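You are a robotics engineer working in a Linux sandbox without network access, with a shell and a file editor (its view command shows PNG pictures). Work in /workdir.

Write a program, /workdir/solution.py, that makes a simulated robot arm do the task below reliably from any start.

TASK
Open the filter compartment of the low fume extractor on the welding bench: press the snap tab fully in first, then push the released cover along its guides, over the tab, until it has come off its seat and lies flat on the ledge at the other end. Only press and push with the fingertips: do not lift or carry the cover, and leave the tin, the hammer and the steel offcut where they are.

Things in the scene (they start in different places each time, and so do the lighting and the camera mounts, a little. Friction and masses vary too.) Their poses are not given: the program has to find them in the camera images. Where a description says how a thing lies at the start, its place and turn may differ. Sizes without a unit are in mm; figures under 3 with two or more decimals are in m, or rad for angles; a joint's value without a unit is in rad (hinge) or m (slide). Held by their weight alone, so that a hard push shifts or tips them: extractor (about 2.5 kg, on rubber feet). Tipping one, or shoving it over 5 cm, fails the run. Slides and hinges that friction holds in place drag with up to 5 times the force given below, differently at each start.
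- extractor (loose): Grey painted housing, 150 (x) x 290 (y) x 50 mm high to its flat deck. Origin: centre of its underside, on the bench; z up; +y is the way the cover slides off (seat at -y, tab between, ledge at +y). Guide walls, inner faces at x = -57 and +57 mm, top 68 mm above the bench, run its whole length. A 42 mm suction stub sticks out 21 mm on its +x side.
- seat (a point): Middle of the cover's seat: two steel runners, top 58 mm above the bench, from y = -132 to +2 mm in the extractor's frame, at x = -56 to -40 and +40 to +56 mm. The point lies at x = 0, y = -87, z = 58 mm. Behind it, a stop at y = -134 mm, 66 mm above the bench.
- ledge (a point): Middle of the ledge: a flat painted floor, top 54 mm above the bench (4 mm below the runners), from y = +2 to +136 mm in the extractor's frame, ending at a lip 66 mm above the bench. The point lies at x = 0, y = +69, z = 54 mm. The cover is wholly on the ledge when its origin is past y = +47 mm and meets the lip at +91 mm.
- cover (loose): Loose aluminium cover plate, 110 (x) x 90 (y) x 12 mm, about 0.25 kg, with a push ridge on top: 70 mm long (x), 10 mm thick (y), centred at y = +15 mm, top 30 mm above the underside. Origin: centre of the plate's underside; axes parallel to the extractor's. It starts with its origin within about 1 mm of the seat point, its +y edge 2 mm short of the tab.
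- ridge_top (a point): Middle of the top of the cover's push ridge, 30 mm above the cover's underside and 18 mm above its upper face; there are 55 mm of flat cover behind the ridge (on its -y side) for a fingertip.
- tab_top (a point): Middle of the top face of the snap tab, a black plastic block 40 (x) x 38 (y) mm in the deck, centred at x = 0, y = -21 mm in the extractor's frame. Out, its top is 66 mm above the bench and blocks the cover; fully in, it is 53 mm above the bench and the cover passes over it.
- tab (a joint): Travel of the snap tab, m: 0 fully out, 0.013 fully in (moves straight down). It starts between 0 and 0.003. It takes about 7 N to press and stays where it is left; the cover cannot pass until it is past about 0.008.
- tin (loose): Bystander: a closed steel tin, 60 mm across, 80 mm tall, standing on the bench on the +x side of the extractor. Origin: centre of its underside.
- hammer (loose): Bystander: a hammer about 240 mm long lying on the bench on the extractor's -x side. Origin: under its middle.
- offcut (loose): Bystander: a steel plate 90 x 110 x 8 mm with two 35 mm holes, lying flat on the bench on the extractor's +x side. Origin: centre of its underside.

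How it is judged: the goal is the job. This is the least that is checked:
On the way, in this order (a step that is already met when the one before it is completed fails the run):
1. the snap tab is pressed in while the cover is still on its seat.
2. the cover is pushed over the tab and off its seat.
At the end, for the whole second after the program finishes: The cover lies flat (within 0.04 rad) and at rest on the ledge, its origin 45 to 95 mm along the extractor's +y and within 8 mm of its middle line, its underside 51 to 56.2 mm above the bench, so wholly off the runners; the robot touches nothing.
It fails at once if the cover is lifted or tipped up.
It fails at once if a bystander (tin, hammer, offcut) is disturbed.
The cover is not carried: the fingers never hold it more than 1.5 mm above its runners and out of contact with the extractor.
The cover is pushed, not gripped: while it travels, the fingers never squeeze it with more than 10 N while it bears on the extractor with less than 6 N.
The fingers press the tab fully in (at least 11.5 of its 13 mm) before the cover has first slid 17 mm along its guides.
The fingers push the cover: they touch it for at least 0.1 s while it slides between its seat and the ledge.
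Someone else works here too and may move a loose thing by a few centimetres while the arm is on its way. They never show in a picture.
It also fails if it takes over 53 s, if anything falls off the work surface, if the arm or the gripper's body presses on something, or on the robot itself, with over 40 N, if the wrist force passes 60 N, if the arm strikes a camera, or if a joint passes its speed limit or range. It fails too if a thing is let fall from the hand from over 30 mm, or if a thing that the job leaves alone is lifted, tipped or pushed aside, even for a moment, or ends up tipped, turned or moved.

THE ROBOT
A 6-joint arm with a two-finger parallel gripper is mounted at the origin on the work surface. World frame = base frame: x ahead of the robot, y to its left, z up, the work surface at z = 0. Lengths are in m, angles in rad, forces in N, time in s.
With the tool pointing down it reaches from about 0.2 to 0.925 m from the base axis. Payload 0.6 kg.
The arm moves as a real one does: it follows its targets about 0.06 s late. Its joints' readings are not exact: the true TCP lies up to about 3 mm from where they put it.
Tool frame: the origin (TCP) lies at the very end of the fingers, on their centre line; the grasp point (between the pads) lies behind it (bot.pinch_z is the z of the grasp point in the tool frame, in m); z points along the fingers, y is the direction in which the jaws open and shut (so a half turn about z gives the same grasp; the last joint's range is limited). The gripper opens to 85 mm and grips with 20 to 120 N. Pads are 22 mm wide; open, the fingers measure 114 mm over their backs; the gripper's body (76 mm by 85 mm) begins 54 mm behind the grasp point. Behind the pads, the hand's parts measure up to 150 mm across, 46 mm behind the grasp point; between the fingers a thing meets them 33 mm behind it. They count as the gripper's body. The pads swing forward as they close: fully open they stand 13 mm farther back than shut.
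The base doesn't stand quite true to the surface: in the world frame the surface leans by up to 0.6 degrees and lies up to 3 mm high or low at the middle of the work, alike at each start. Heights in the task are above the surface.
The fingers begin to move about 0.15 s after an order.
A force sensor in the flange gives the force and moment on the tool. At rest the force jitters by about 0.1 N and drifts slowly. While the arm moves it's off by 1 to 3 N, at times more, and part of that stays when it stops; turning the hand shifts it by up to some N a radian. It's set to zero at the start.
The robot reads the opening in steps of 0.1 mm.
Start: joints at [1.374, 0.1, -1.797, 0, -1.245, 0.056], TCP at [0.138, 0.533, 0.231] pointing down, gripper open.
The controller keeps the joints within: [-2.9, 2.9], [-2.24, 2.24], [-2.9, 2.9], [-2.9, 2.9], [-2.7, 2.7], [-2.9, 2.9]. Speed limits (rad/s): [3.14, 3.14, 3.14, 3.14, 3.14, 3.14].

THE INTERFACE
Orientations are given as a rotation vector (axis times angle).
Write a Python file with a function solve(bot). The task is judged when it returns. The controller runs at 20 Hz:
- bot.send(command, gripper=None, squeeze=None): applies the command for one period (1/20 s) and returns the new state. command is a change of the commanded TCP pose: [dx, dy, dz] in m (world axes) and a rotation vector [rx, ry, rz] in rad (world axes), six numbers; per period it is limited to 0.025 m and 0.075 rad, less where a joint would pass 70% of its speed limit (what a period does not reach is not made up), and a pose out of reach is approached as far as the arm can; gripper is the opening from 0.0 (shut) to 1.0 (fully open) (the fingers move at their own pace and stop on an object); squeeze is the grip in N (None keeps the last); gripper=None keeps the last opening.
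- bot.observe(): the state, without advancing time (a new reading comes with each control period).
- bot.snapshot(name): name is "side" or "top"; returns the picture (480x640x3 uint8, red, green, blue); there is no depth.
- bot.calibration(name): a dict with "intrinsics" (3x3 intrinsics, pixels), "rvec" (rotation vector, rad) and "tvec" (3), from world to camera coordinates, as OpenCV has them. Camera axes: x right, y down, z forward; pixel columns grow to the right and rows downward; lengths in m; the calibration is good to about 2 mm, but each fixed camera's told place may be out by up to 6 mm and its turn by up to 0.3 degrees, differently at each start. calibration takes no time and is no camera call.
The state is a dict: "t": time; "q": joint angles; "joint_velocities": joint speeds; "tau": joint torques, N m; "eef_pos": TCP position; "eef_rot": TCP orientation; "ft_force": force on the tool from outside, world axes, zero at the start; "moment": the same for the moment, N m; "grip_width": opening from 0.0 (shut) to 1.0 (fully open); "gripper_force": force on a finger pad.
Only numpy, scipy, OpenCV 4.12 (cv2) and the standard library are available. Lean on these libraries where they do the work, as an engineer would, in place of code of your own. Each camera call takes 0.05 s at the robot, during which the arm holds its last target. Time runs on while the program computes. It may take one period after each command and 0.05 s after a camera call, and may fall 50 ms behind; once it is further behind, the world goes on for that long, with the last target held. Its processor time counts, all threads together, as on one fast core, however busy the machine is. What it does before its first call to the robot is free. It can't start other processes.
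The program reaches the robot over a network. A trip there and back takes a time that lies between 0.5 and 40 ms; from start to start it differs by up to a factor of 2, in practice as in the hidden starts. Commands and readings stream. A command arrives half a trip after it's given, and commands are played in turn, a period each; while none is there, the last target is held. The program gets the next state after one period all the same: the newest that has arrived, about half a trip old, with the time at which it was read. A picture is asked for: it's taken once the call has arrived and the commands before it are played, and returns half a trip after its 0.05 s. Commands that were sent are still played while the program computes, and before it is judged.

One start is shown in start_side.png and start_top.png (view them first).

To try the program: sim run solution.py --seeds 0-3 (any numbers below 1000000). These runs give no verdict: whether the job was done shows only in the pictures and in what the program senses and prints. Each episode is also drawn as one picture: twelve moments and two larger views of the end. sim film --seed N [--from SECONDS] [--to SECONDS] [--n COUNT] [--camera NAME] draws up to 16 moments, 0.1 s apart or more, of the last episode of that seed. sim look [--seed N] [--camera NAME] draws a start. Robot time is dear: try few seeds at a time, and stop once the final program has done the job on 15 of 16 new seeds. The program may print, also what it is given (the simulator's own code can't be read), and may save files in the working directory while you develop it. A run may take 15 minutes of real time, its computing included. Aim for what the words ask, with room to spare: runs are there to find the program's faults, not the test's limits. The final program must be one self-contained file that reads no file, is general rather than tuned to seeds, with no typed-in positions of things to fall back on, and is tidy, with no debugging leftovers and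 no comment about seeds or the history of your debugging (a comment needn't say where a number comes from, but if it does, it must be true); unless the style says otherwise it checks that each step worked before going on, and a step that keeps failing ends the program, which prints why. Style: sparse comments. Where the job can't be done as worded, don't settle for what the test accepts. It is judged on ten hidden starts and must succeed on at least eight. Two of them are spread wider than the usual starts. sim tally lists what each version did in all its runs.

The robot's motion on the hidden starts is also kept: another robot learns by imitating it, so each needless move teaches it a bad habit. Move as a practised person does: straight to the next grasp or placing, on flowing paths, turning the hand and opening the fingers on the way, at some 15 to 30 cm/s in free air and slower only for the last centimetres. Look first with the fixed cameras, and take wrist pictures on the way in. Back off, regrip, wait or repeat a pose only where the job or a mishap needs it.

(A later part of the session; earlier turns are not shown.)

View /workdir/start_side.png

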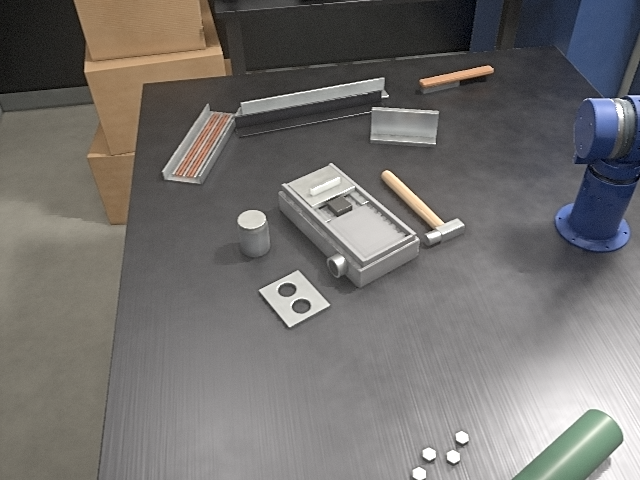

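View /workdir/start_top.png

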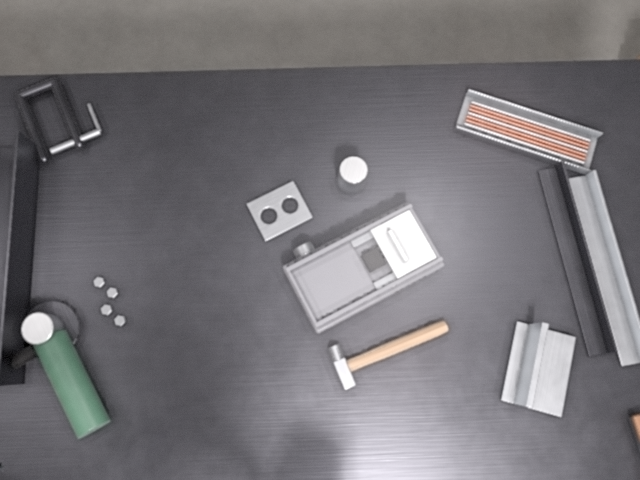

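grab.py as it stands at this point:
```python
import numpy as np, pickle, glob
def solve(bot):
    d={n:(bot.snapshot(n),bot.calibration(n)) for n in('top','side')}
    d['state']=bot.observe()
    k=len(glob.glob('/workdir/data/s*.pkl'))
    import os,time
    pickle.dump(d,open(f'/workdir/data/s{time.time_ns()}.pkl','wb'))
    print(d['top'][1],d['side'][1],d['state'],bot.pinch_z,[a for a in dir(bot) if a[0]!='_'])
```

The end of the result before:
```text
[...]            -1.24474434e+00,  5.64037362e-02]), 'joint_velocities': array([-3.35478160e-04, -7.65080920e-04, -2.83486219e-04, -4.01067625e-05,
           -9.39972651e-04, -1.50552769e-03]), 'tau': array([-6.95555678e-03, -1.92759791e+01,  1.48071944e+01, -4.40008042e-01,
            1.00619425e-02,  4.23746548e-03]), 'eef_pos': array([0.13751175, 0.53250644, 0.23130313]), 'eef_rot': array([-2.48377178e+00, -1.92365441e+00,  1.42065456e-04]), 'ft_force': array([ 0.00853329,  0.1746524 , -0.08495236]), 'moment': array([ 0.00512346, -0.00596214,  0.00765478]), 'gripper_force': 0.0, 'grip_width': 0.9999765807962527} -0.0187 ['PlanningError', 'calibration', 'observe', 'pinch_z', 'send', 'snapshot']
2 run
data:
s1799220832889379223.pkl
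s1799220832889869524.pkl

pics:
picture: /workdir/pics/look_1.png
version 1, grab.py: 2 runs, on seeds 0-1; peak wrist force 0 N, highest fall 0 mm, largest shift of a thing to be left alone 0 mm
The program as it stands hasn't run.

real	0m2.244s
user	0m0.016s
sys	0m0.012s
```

```bash
cd /workdir; cat > grab.py <<'E'
import pickle, time
def solve(bot):
    d={n:(bot.snapshot(n),bot.calibration(n)) for n in('top','side')}
    pickle.dump(d,open(f'/workdir/data/s{time.time_ns()}.pkl','wb'))
E
for s in 2 3 4 5 6 7 8 9 10 11; do sim run grab.py --seeds $s | head -1; done; ls pics; cat > sheet.py <<'E'
import pickle,glob,cv2,numpy as np
fs=sorted(glob.glob('data/s*.pkl'))
for n in('top','side'):
    ims=[pickle.load(open(f,'rb'))[n][0][:,:,::-1] for f in fs][:12]
    cv2.imwrite(f'/tmp/sheet_{n}.png',np.vstack([np.hstack(ims[i:i+3]) for i in range(0,12,3)]))
E
python sheet.py
```

View /tmp/sheet_top.png

View /tmp/sheet_side.png

View /workdir/pics/look_1.png

```text
seed 2: ran (1.47 s)
seed 3: ran (1.44 s)
seed 4: ran (1.47 s)
seed 5: ran (1.46 s)
seed 6: ran (1.46 s)
seed 7: ran (1.47 s)
seed 8: ran (1.44 s)
seed 9: ran (1.47 s)
seed 10: ran (1.47 s)
seed 11: ran (1.45 s)
look_1.png
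```

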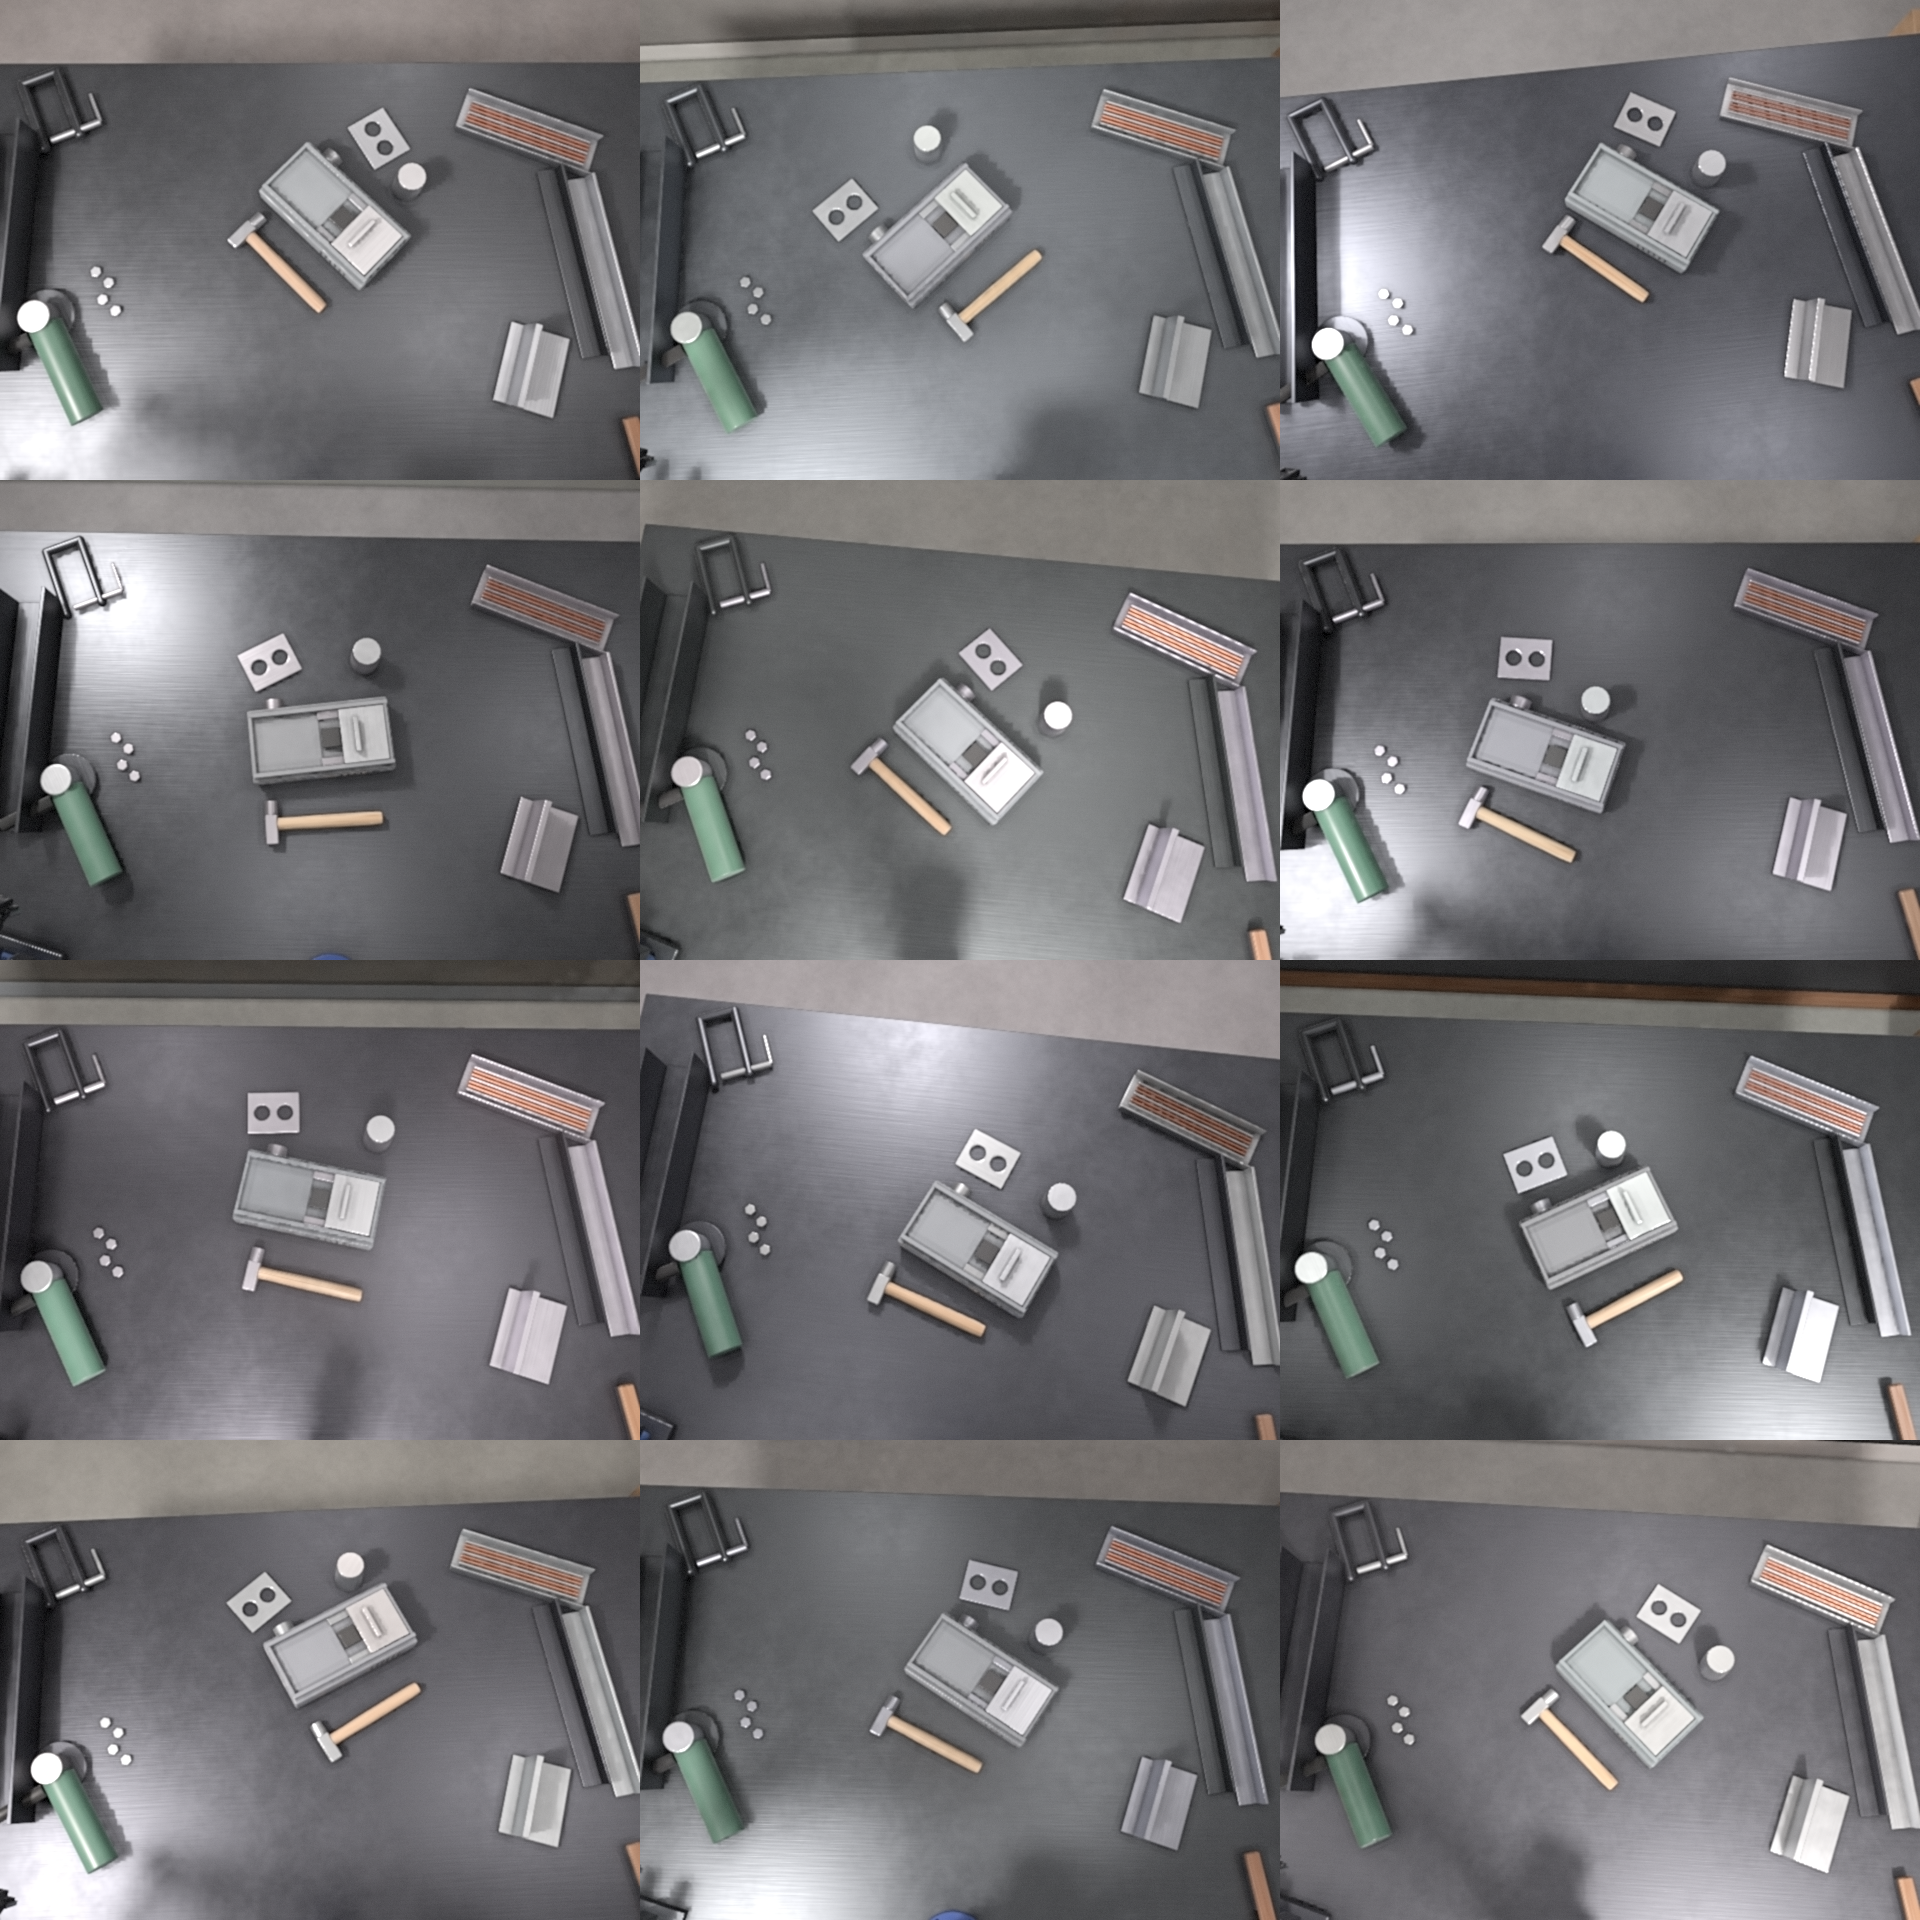

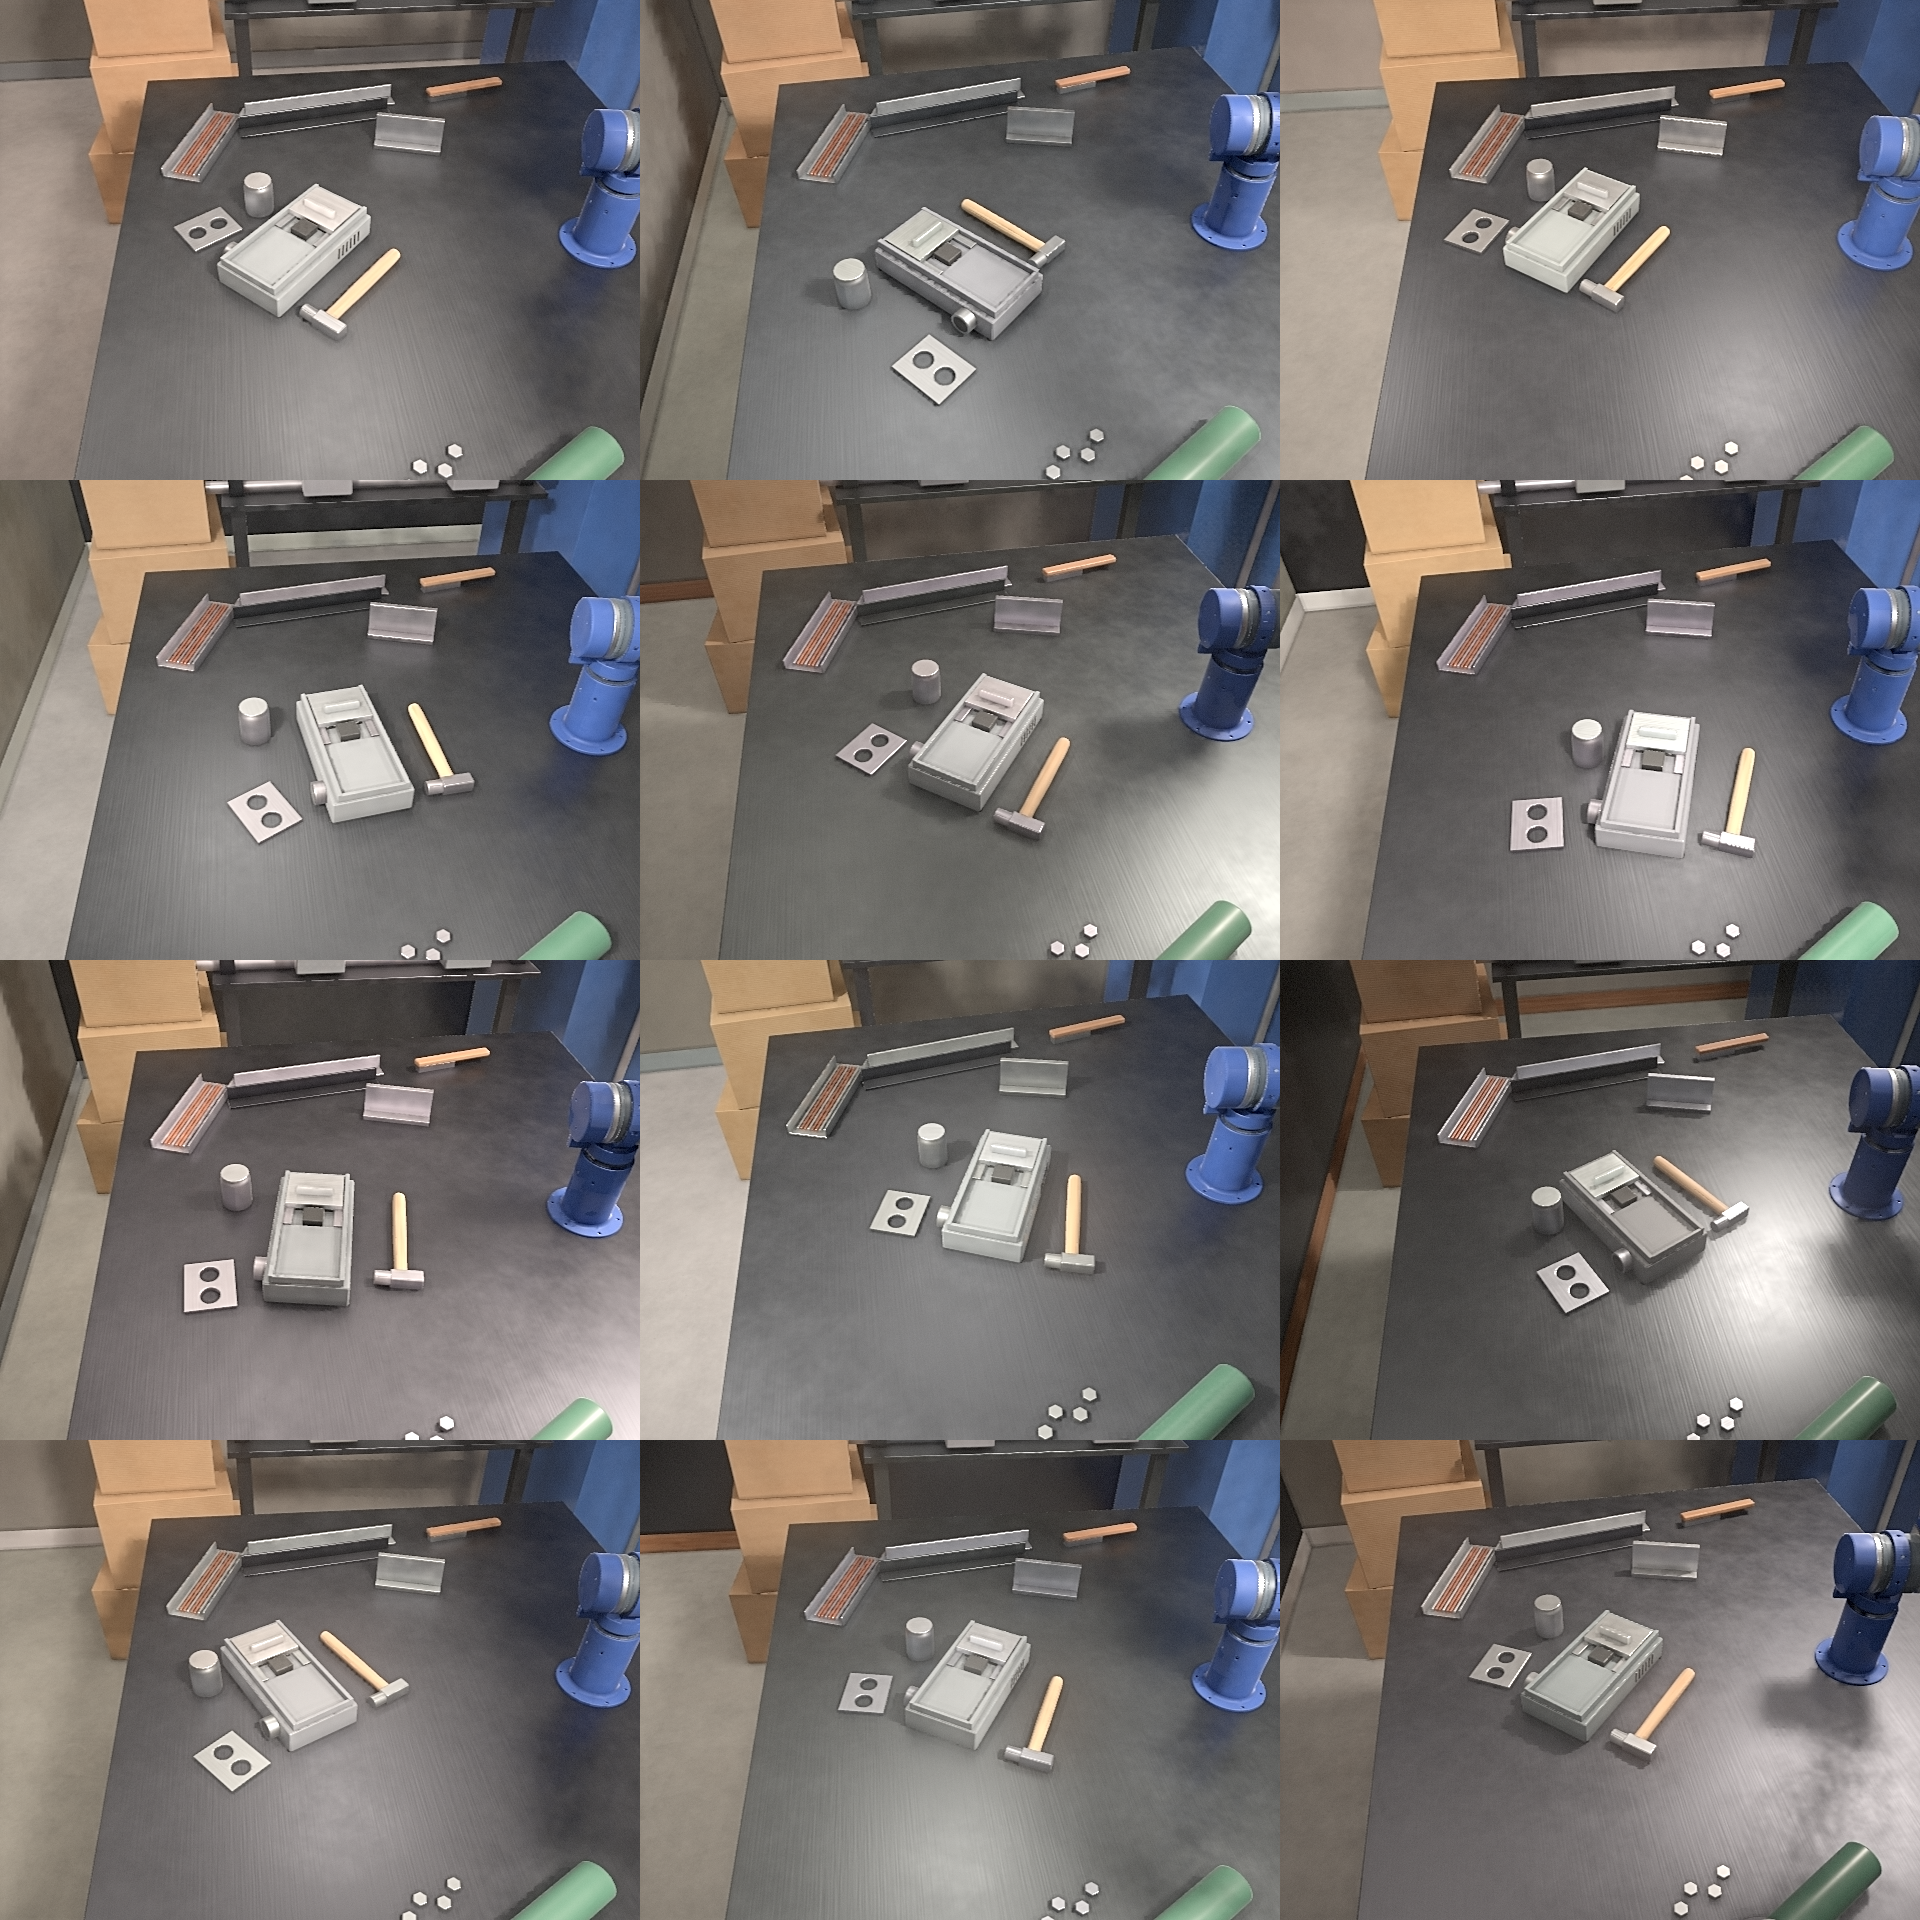

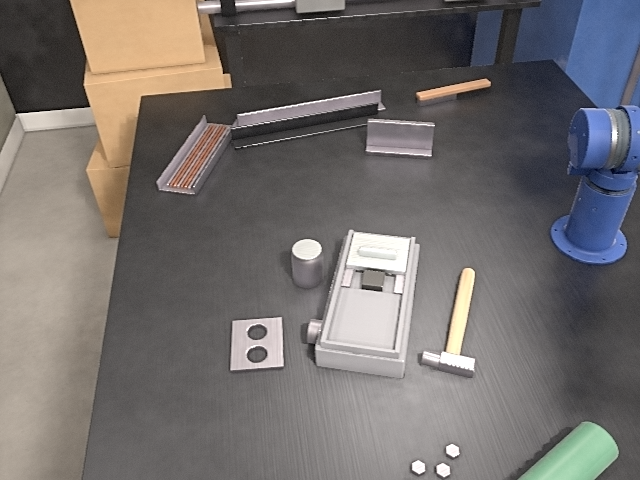

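```bash
cd /workdir; cat > explore.py <<'E'
import pickle,glob,cv2,numpy as np
fs=sorted(glob.glob('data/s*.pkl'))
D=[pickle.load(open(f,'rb')) for f in fs]
def P(c): return c['intrinsics']@np.c_[cv2.Rodrigues(np.array(c['rvec']))[0],c['tvec']]
for d in D[:4]:
    print([np.round(-cv2.Rodrigues(d[n][1]['rvec'])[0].T@d[n][1]['tvec'],3) for n in('top','side')])
d=D[0]
def tri(a,b):
    X=cv2.triangulatePoints(P(d['top'][1]),P(d['side'][1]),np.array(a,float),np.array(b,float));return (X[:3]/X[3]).ravel()
print('green end',tri((87,416),(605,445)),'tab',tri((343,217),(303,229)), 'nut',tri((115,311),(455,451)))
E
python explore.py; sim look --seed 0 --camera foo
```

```text
[array([0.333, 0.012, 1.202]), array([0.678, 0.846, 0.858])]
[array([0.315, 0.022, 1.223]), array([0.677, 0.861, 0.872])]
[array([0.327, 0.039, 1.229]), array([0.673, 0.864, 0.894])]
[array([0.34 , 0.022, 1.23 ]), array([0.657, 0.87 , 0.859])]
green end [0.21703531 0.45471361 0.04889604] tab [ 0.60222016 -0.04309105  0.05777876] nut [0.42148247 0.42266611 0.01637637]
refused: cameras: side, top
```

```bash
cd /workdir; cat > p0.py <<'E'
import pickle,glob,cv2,numpy as np,time
fs=sorted(glob.glob('data/s*.pkl'))
D=[pickle.load(open(f,'rb')) for f in fs]
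def P(c): return c['intrinsics']@np.c_[cv2.Rodrigues(np.array(c['rvec']))[0],c['tvec']]
def rect(im,c,pose,z,res,w,h):
    x,y,a=pose;co,si=np.cos(a),np.sin(a)
    T=np.array([[co,-si,x],[si,co,y],[0,0,z],[0,0,1]])
    S=np.array([[res,0,-res*(w-1)/2],[0,res,-res*(h-1)/2],[0,0,1]])
    return cv2.warpPerspective(im,P(c)@T@S,(w,h),flags=cv2.INTER_LINEAR|cv2.WARP_INVERSE_MAP,borderMode=cv2.BORDER_REPLICATE)
def bp(g): return cv2.GaussianBlur(g,(0,0),0.7)-cv2.GaussianBlur(g,(0,0),4)
def tmpl(a,res=.005,n=73):
    u=(np.arange(n*3)-(n*3-1)/2)*res/3*1000;X,Y=np.meshgrid(u,u)
    x=np.cos(a)*X+np.sin(a)*Y;y=-np.sin(a)*X+np.cos(a)*Y
    g=np.zeros_like(x)
    g[(abs(x)<70)&(abs(y)<145)]=.8
    g[(abs(x)<55)&(abs(y+87)<45)]=1.1
    g[(abs(x)<40)&(abs(y+20)<22)]=.6
    g[(abs(x)<20)&(abs(y+21)<19)]=0
    return bp(cv2.resize(g.astype('f4'),(n,n),interpolation=cv2.INTER_AREA))
if __name__=='__main__':
  A=np.radians(np.arange(-180,180,5));T=[tmpl(a) for a in A]
  out=[];poses=[]
  for d in D:
    t=time.time()
    im,c=d['top'];g=np.log(cv2.GaussianBlur(cv2.cvtColor(im,cv2.COLOR_RGB2GRAY).astype('f4'),(0,0),1)+10)
    r=bp(rect(g,c,(.55,0,0),.064,.005,200,240))
    res=[cv2.minMaxLoc(cv2.matchTemplate(r,k,cv2.TM_CCOEFF_NORMED))[1::2] for k in T]
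    s=np.array([q[0] for q in res]);i=s.argmax();u,v=res[i][1]
    pose=(.55+(u+36-99.5)*.005,(v+36-119.5)*.005,A[i])
    print(np.round(pose,3),s[i].round(2),s[np.cos(A-A[i])<.8].max().round(2),round(time.time()-t,3))
    out.append(rect(im,c,pose,.066,.001,220,340))
  cv2.imwrite('/tmp/o.png',np.vstack([np.hstack(out[:6]),np.hstack(out[6:12])])[:,:,::-1])
E
python p0.py
```

View /tmp/o.png

```text
[ 0.618 -0.022 -0.785] 0.5 0.39 0.034
[0.572 0.062 0.698] 0.58 0.39 0.03
[ 0.622 -0.088 -0.611] 0.48 0.36 0.03
[0.503 0.028 0.087] 0.5 0.41 0.03
[ 0.503  0.002 -0.698] 0.58 0.44 0.03
[ 0.483  0.118 -0.349] 0.56 0.42 0.03
[ 0.568  0.022 -0.175] 0.45 0.33 0.029
[ 0.468 -0.018 -0.436] 0.49 0.45 0.03
[ 0.508 -0.002  0.436] 0.49 0.38 0.029
[ 0.643 -0.038  0.436] 0.52 0.39 0.03
[ 0.543 -0.042 -0.524] 0.5 0.38 0.029
[ 0.533 -0.032 -0.785] 0.51 0.38 0.029
```

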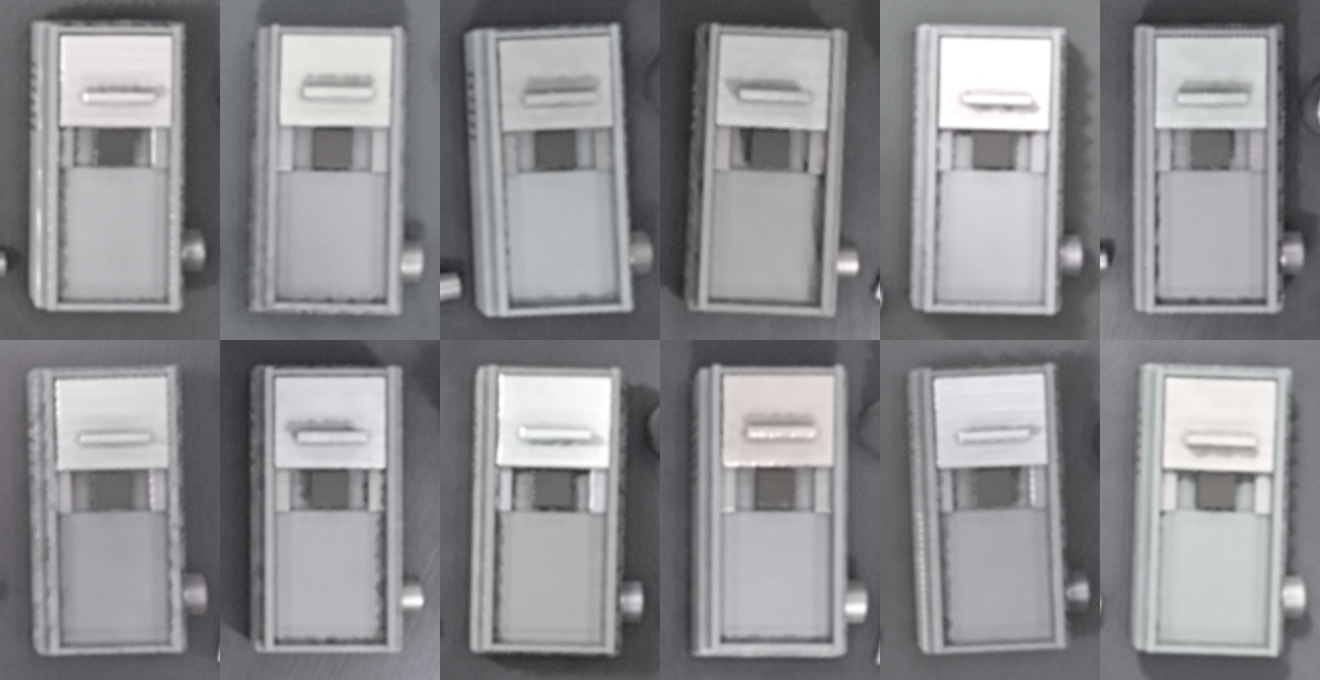

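```bash
cd /workdir; cat > vision.py <<'E'
import cv2
import numpy as np

MM = 1e-3

# Boxes in the extractor's frame, mm: x0, x1, y0, y1, z0, z1, and +1 / -1 for a light / dark top.
HOUSING = [
    (-75, 75, -145, 145, 0, 50, 1),
    (-65, -57, -142, 142, 50, 68, 1),
    (57, 65, -142, 142, 50, 68, 1),
    (-57, 57, 136, 142, 50, 66, 1),
    (-57, 57, -142, -134, 50, 66, 1),
    (-57, 57, 2, 136, 50, 54, 1),
    (-56, -40, -132, 2, 50, 58, 1),
    (40, 56, -132, 2, 50, 58, 1),
]
TAB = (-20, 20, -40, -2, 50, 65, -1)


def cover_boxes(y, z):
    return [(-55, 55, y - 45, y + 45, z, z + 12, 1), (-35, 35, y + 10, y + 20, z + 12, z + 30, 1)]


CLOSED = HOUSING + [TAB] + cover_boxes(-87, 58)


def turn(yaw):
    c, s = np.cos(yaw), np.sin(yaw)
    return np.array([[c, -s, 0], [s, c, 0], [0, 0, 1]])


def to_world(pose, points):
    return np.asarray(points) @ turn(pose[2]).T + [pose[0], pose[1], 0]


def top_edges(boxes, step=6.0):
    """Points along the boxes' top edges and the direction towards the lighter side of each."""
    points, lighter = [], []
    for x0, x1, y0, y1, _, z, tone in boxes:
        corners = np.array([[x0, y0, z], [x1, y0, z], [x1, y1, z], [x0, y1, z]], float)
        for a, b in zip(corners, np.roll(corners, -1, axis=0)):
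            length = np.linalg.norm(b - a)
            n = int(length / (step if tone > 0 else step / 3))
            points += [a + (b - a) * (i + 0.5) / n for i in range(n)]
            lighter += [tone * np.cross([0, 0, 1], b - a) / length] * n
    return np.array(points) * MM, np.array(lighter)


def unhidden(points, eye, boxes):
    boxes = np.array(boxes, float) * MM
    low, high = boxes[:, 0:6:2] + 0.2 * MM, boxes[:, 1:6:2] - 0.2 * MM
    start = points[:, None] + [0, 0, 0.3 * MM]
    a, b = (low - start) / (eye - start), (high - start) / (eye - start)
    enter, leave = np.minimum(a, b).max(2), np.maximum(a, b).min(2)
    return ~((enter < leave) & (leave > 0)).any(1)


class View:
    def __init__(self, image, cal):
        rot = cv2.Rodrigues(np.asarray(cal["rvec"], float))[0]
        shift = np.asarray(cal["tvec"], float).ravel()
        self.matrix = np.asarray(cal["intrinsics"]) @ np.c_[rot, shift]
        self.eye = -rot.T @ shift
        self.shade = np.log(cv2.cvtColor(image, cv2.COLOR_RGB2GRAY).astype(np.float32) + 20)
        self.slopes = {}

    def project(self, points):
        p = points @ self.matrix[:, :3].T + self.matrix[:, 3]
        return p[..., :2] / p[..., 2:]

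    def slope(self, blur):
        if blur not in self.slopes:
            smooth = cv2.GaussianBlur(self.shade, (0, 0), blur)
            self.slopes[blur] = cv2.merge([cv2.Sobel(smooth, -1, 1, 0, scale=blur / 8),
                                           cv2.Sobel(smooth, -1, 0, 1, scale=blur / 8)])
        return self.slopes[blur]

    def edge_scores(self, pose, edges, offsets, blur):
        points, lighter = edges
        here = to_world(pose, points)
        px = self.project(here)
        along = self.project(to_world(pose, points + MM * np.cross(lighter, [0, 0, 1]))) - px
        normal = np.c_[along[:, 1], -along[:, 0]] / np.linalg.norm(along, axis=1)[:, None]
        jac = np.stack([self.project(to_world(pose + d, points)) - px for d in np.eye(3) * MM]) / MM
        at = (px.ravel().astype(np.float32) + offsets.astype(np.float32) @ jac.reshape(3, -1).astype(np.float32)).reshape(len(offsets), -1, 2)
        g = cv2.remap(self.slope(blur), at, None, cv2.INTER_LINEAR)
        normal = normal.astype(np.float32)
        across = g[..., 0] * normal[:, 0] + g[..., 1] * normal[:, 1]
        return (across / (0.04 + np.abs(across) + 2*np.abs(g[..., 0] * normal[:, 1] - g[..., 1] * normal[:, 0]))).mean(1)


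def grid(n, step, n_yaw, step_yaw):
    k, j = np.arange(-n, n + 1) * step, np.arange(-n_yaw, n_yaw + 1) * step_yaw
    return np.stack(np.meshgrid(k, k, j), -1).reshape(-1, 3)


def visible_edges(view, pose, edges, boxes):
    eye = (view.eye - [pose[0], pose[1], 0]) @ turn(pose[2])
    keep = unhidden(edges[0], eye, boxes)
    return edges[0][keep], edges[1][keep]

EDGES = top_edges(CLOSED)
FINE = [(grid(5, 3 * MM, 3, 0.025), 1.2), (grid(2, 1.2 * MM, 2, 0.01), 0.8), (grid(2, 0.4 * MM, 2, 0.003), 0.8)]

def fit(view, pose, stages=FINE):
    pose = np.array(pose, float)
    edges = visible_edges(view, pose, EDGES, CLOSED)
    for offsets, blur in stages:
        s = view.edge_scores(pose, edges, offsets, blur)
        pose = pose + offsets[s.argmax()]
    return pose, s.max()
E
cat > p1.py <<'E'
from p0 import *
from vision import *
import vision
co=np.array([[0.618,-0.022,-0.785],[0.572,0.062,0.698],[0.622,-0.088,-0.611],[0.503,0.028,0.087],[0.503,0.002,-0.698],[0.483,0.118,-0.349],[0.568,0.022,-0.175],[0.468,-0.018,-0.436],[0.508,-0.002,0.436],[0.643,-0.038,0.436],[0.543,-0.042,-0.524],[0.533,-0.032,-0.785]])
def draw(im,v,pose,edges,boxes,k=4,h=100):
    c=v.project(to_world(pose,[0,0,.05])).astype(int)-h
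    o=cv2.resize(im[c[1]:c[1]+2*h,c[0]:c[0]+2*h,::-1],None,fx=k,fy=k,interpolation=cv2.INTER_CUBIC)
    for p in v.project(to_world(pose,visible_edges(v,pose,edges,boxes)[0])):
        cv2.circle(o,tuple(np.round((p-c+.5)*k-.5).astype(int).tolist()),1,(0,0,255),-1)
    return o
if __name__=='__main__':
  out=[];mean={'top':[],'side':[]}
  for d,p in zip(D,co):
    t=time.time();r=[]
    for n in('top','side'):
        v=View(*d[n]);q,s=fit(v,p);r.append((q,s,fit(v,p+[0,0,np.pi])[1]));out.append(draw(d[n][0],v,q,EDGES,CLOSED))
        mean[n].append(rect(d[n][0],d[n][1],q,.068,.00025,800,1280))
    print(r[0][0].round(4),((r[1][0]-r[0][0])*1000).round(1),np.round([r[0][1],r[0][2],r[1][1],r[1][2]],2),round(time.time()-t,3))
  cv2.imwrite('/tmp/o.png',np.vstack([np.hstack(out[:2]),np.hstack(out[16:18])]))
  cv2.imwrite('/tmp/m.png',np.hstack([np.mean(mean[n],0) for n in mean])[:,:,::-1])
E
python p1.py
```

View /tmp/o.png

View /tmp/m.png

```text
[ 0.6172 -0.0268 -0.775 ] [-6.   2.6  8. ] [0.5  0.28 0.36 0.28] 0.075
[0.575  0.0634 0.716 ] [  5.2 -11.2   7. ] [0.41 0.27 0.44 0.35] 0.063
[ 0.6288 -0.0922 -0.651 ] [2.2 8.  0. ] [0.51 0.32 0.38 0.32] 0.068
[0.5014 0.0268 0.143 ] [ -1.4   0.8 -16. ] [0.42 0.27 0.43 0.36] 0.068
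[ 0.5038  0.0012 -0.666 ] [5.6 2.4 0. ] [0.44 0.25 0.41 0.34] 0.068
[ 0.483  0.116 -0.339] [ 0.8 -1.   0. ] [0.45 0.25 0.39 0.3 ] 0.071
[ 0.5688  0.022  -0.194 ] [ 2.6  3.2 -2. ] [0.44 0.27 0.34 0.26] 0.075
[ 0.4664 -0.0176 -0.429 ] [ 3.4  0.6 -1. ] [0.43 0.26 0.41 0.3 ] 0.076
[ 0.508  -0.0024  0.465 ] [-3. -9.  6.] [0.39 0.24 0.37 0.25] 0.064
[ 0.6482 -0.035   0.443 ] [-2.2  8.6 11. ] [0.49 0.27 0.42 0.33] 0.068
[ 0.5438 -0.0458 -0.56  ] [0.  7.6 1. ] [0.42 0.25 0.41 0.32] 0.074
[ 0.5368 -0.0362 -0.747 ] [ 10.8  -5.2 -10. ] [0.44 0.24 0.4  0.32] 0.077
[ WARN:0@1.067] global loadsave.cpp:1063 imwrite_ Unsupported depth image for selected encoder is fallbacked to CV_8U.
```

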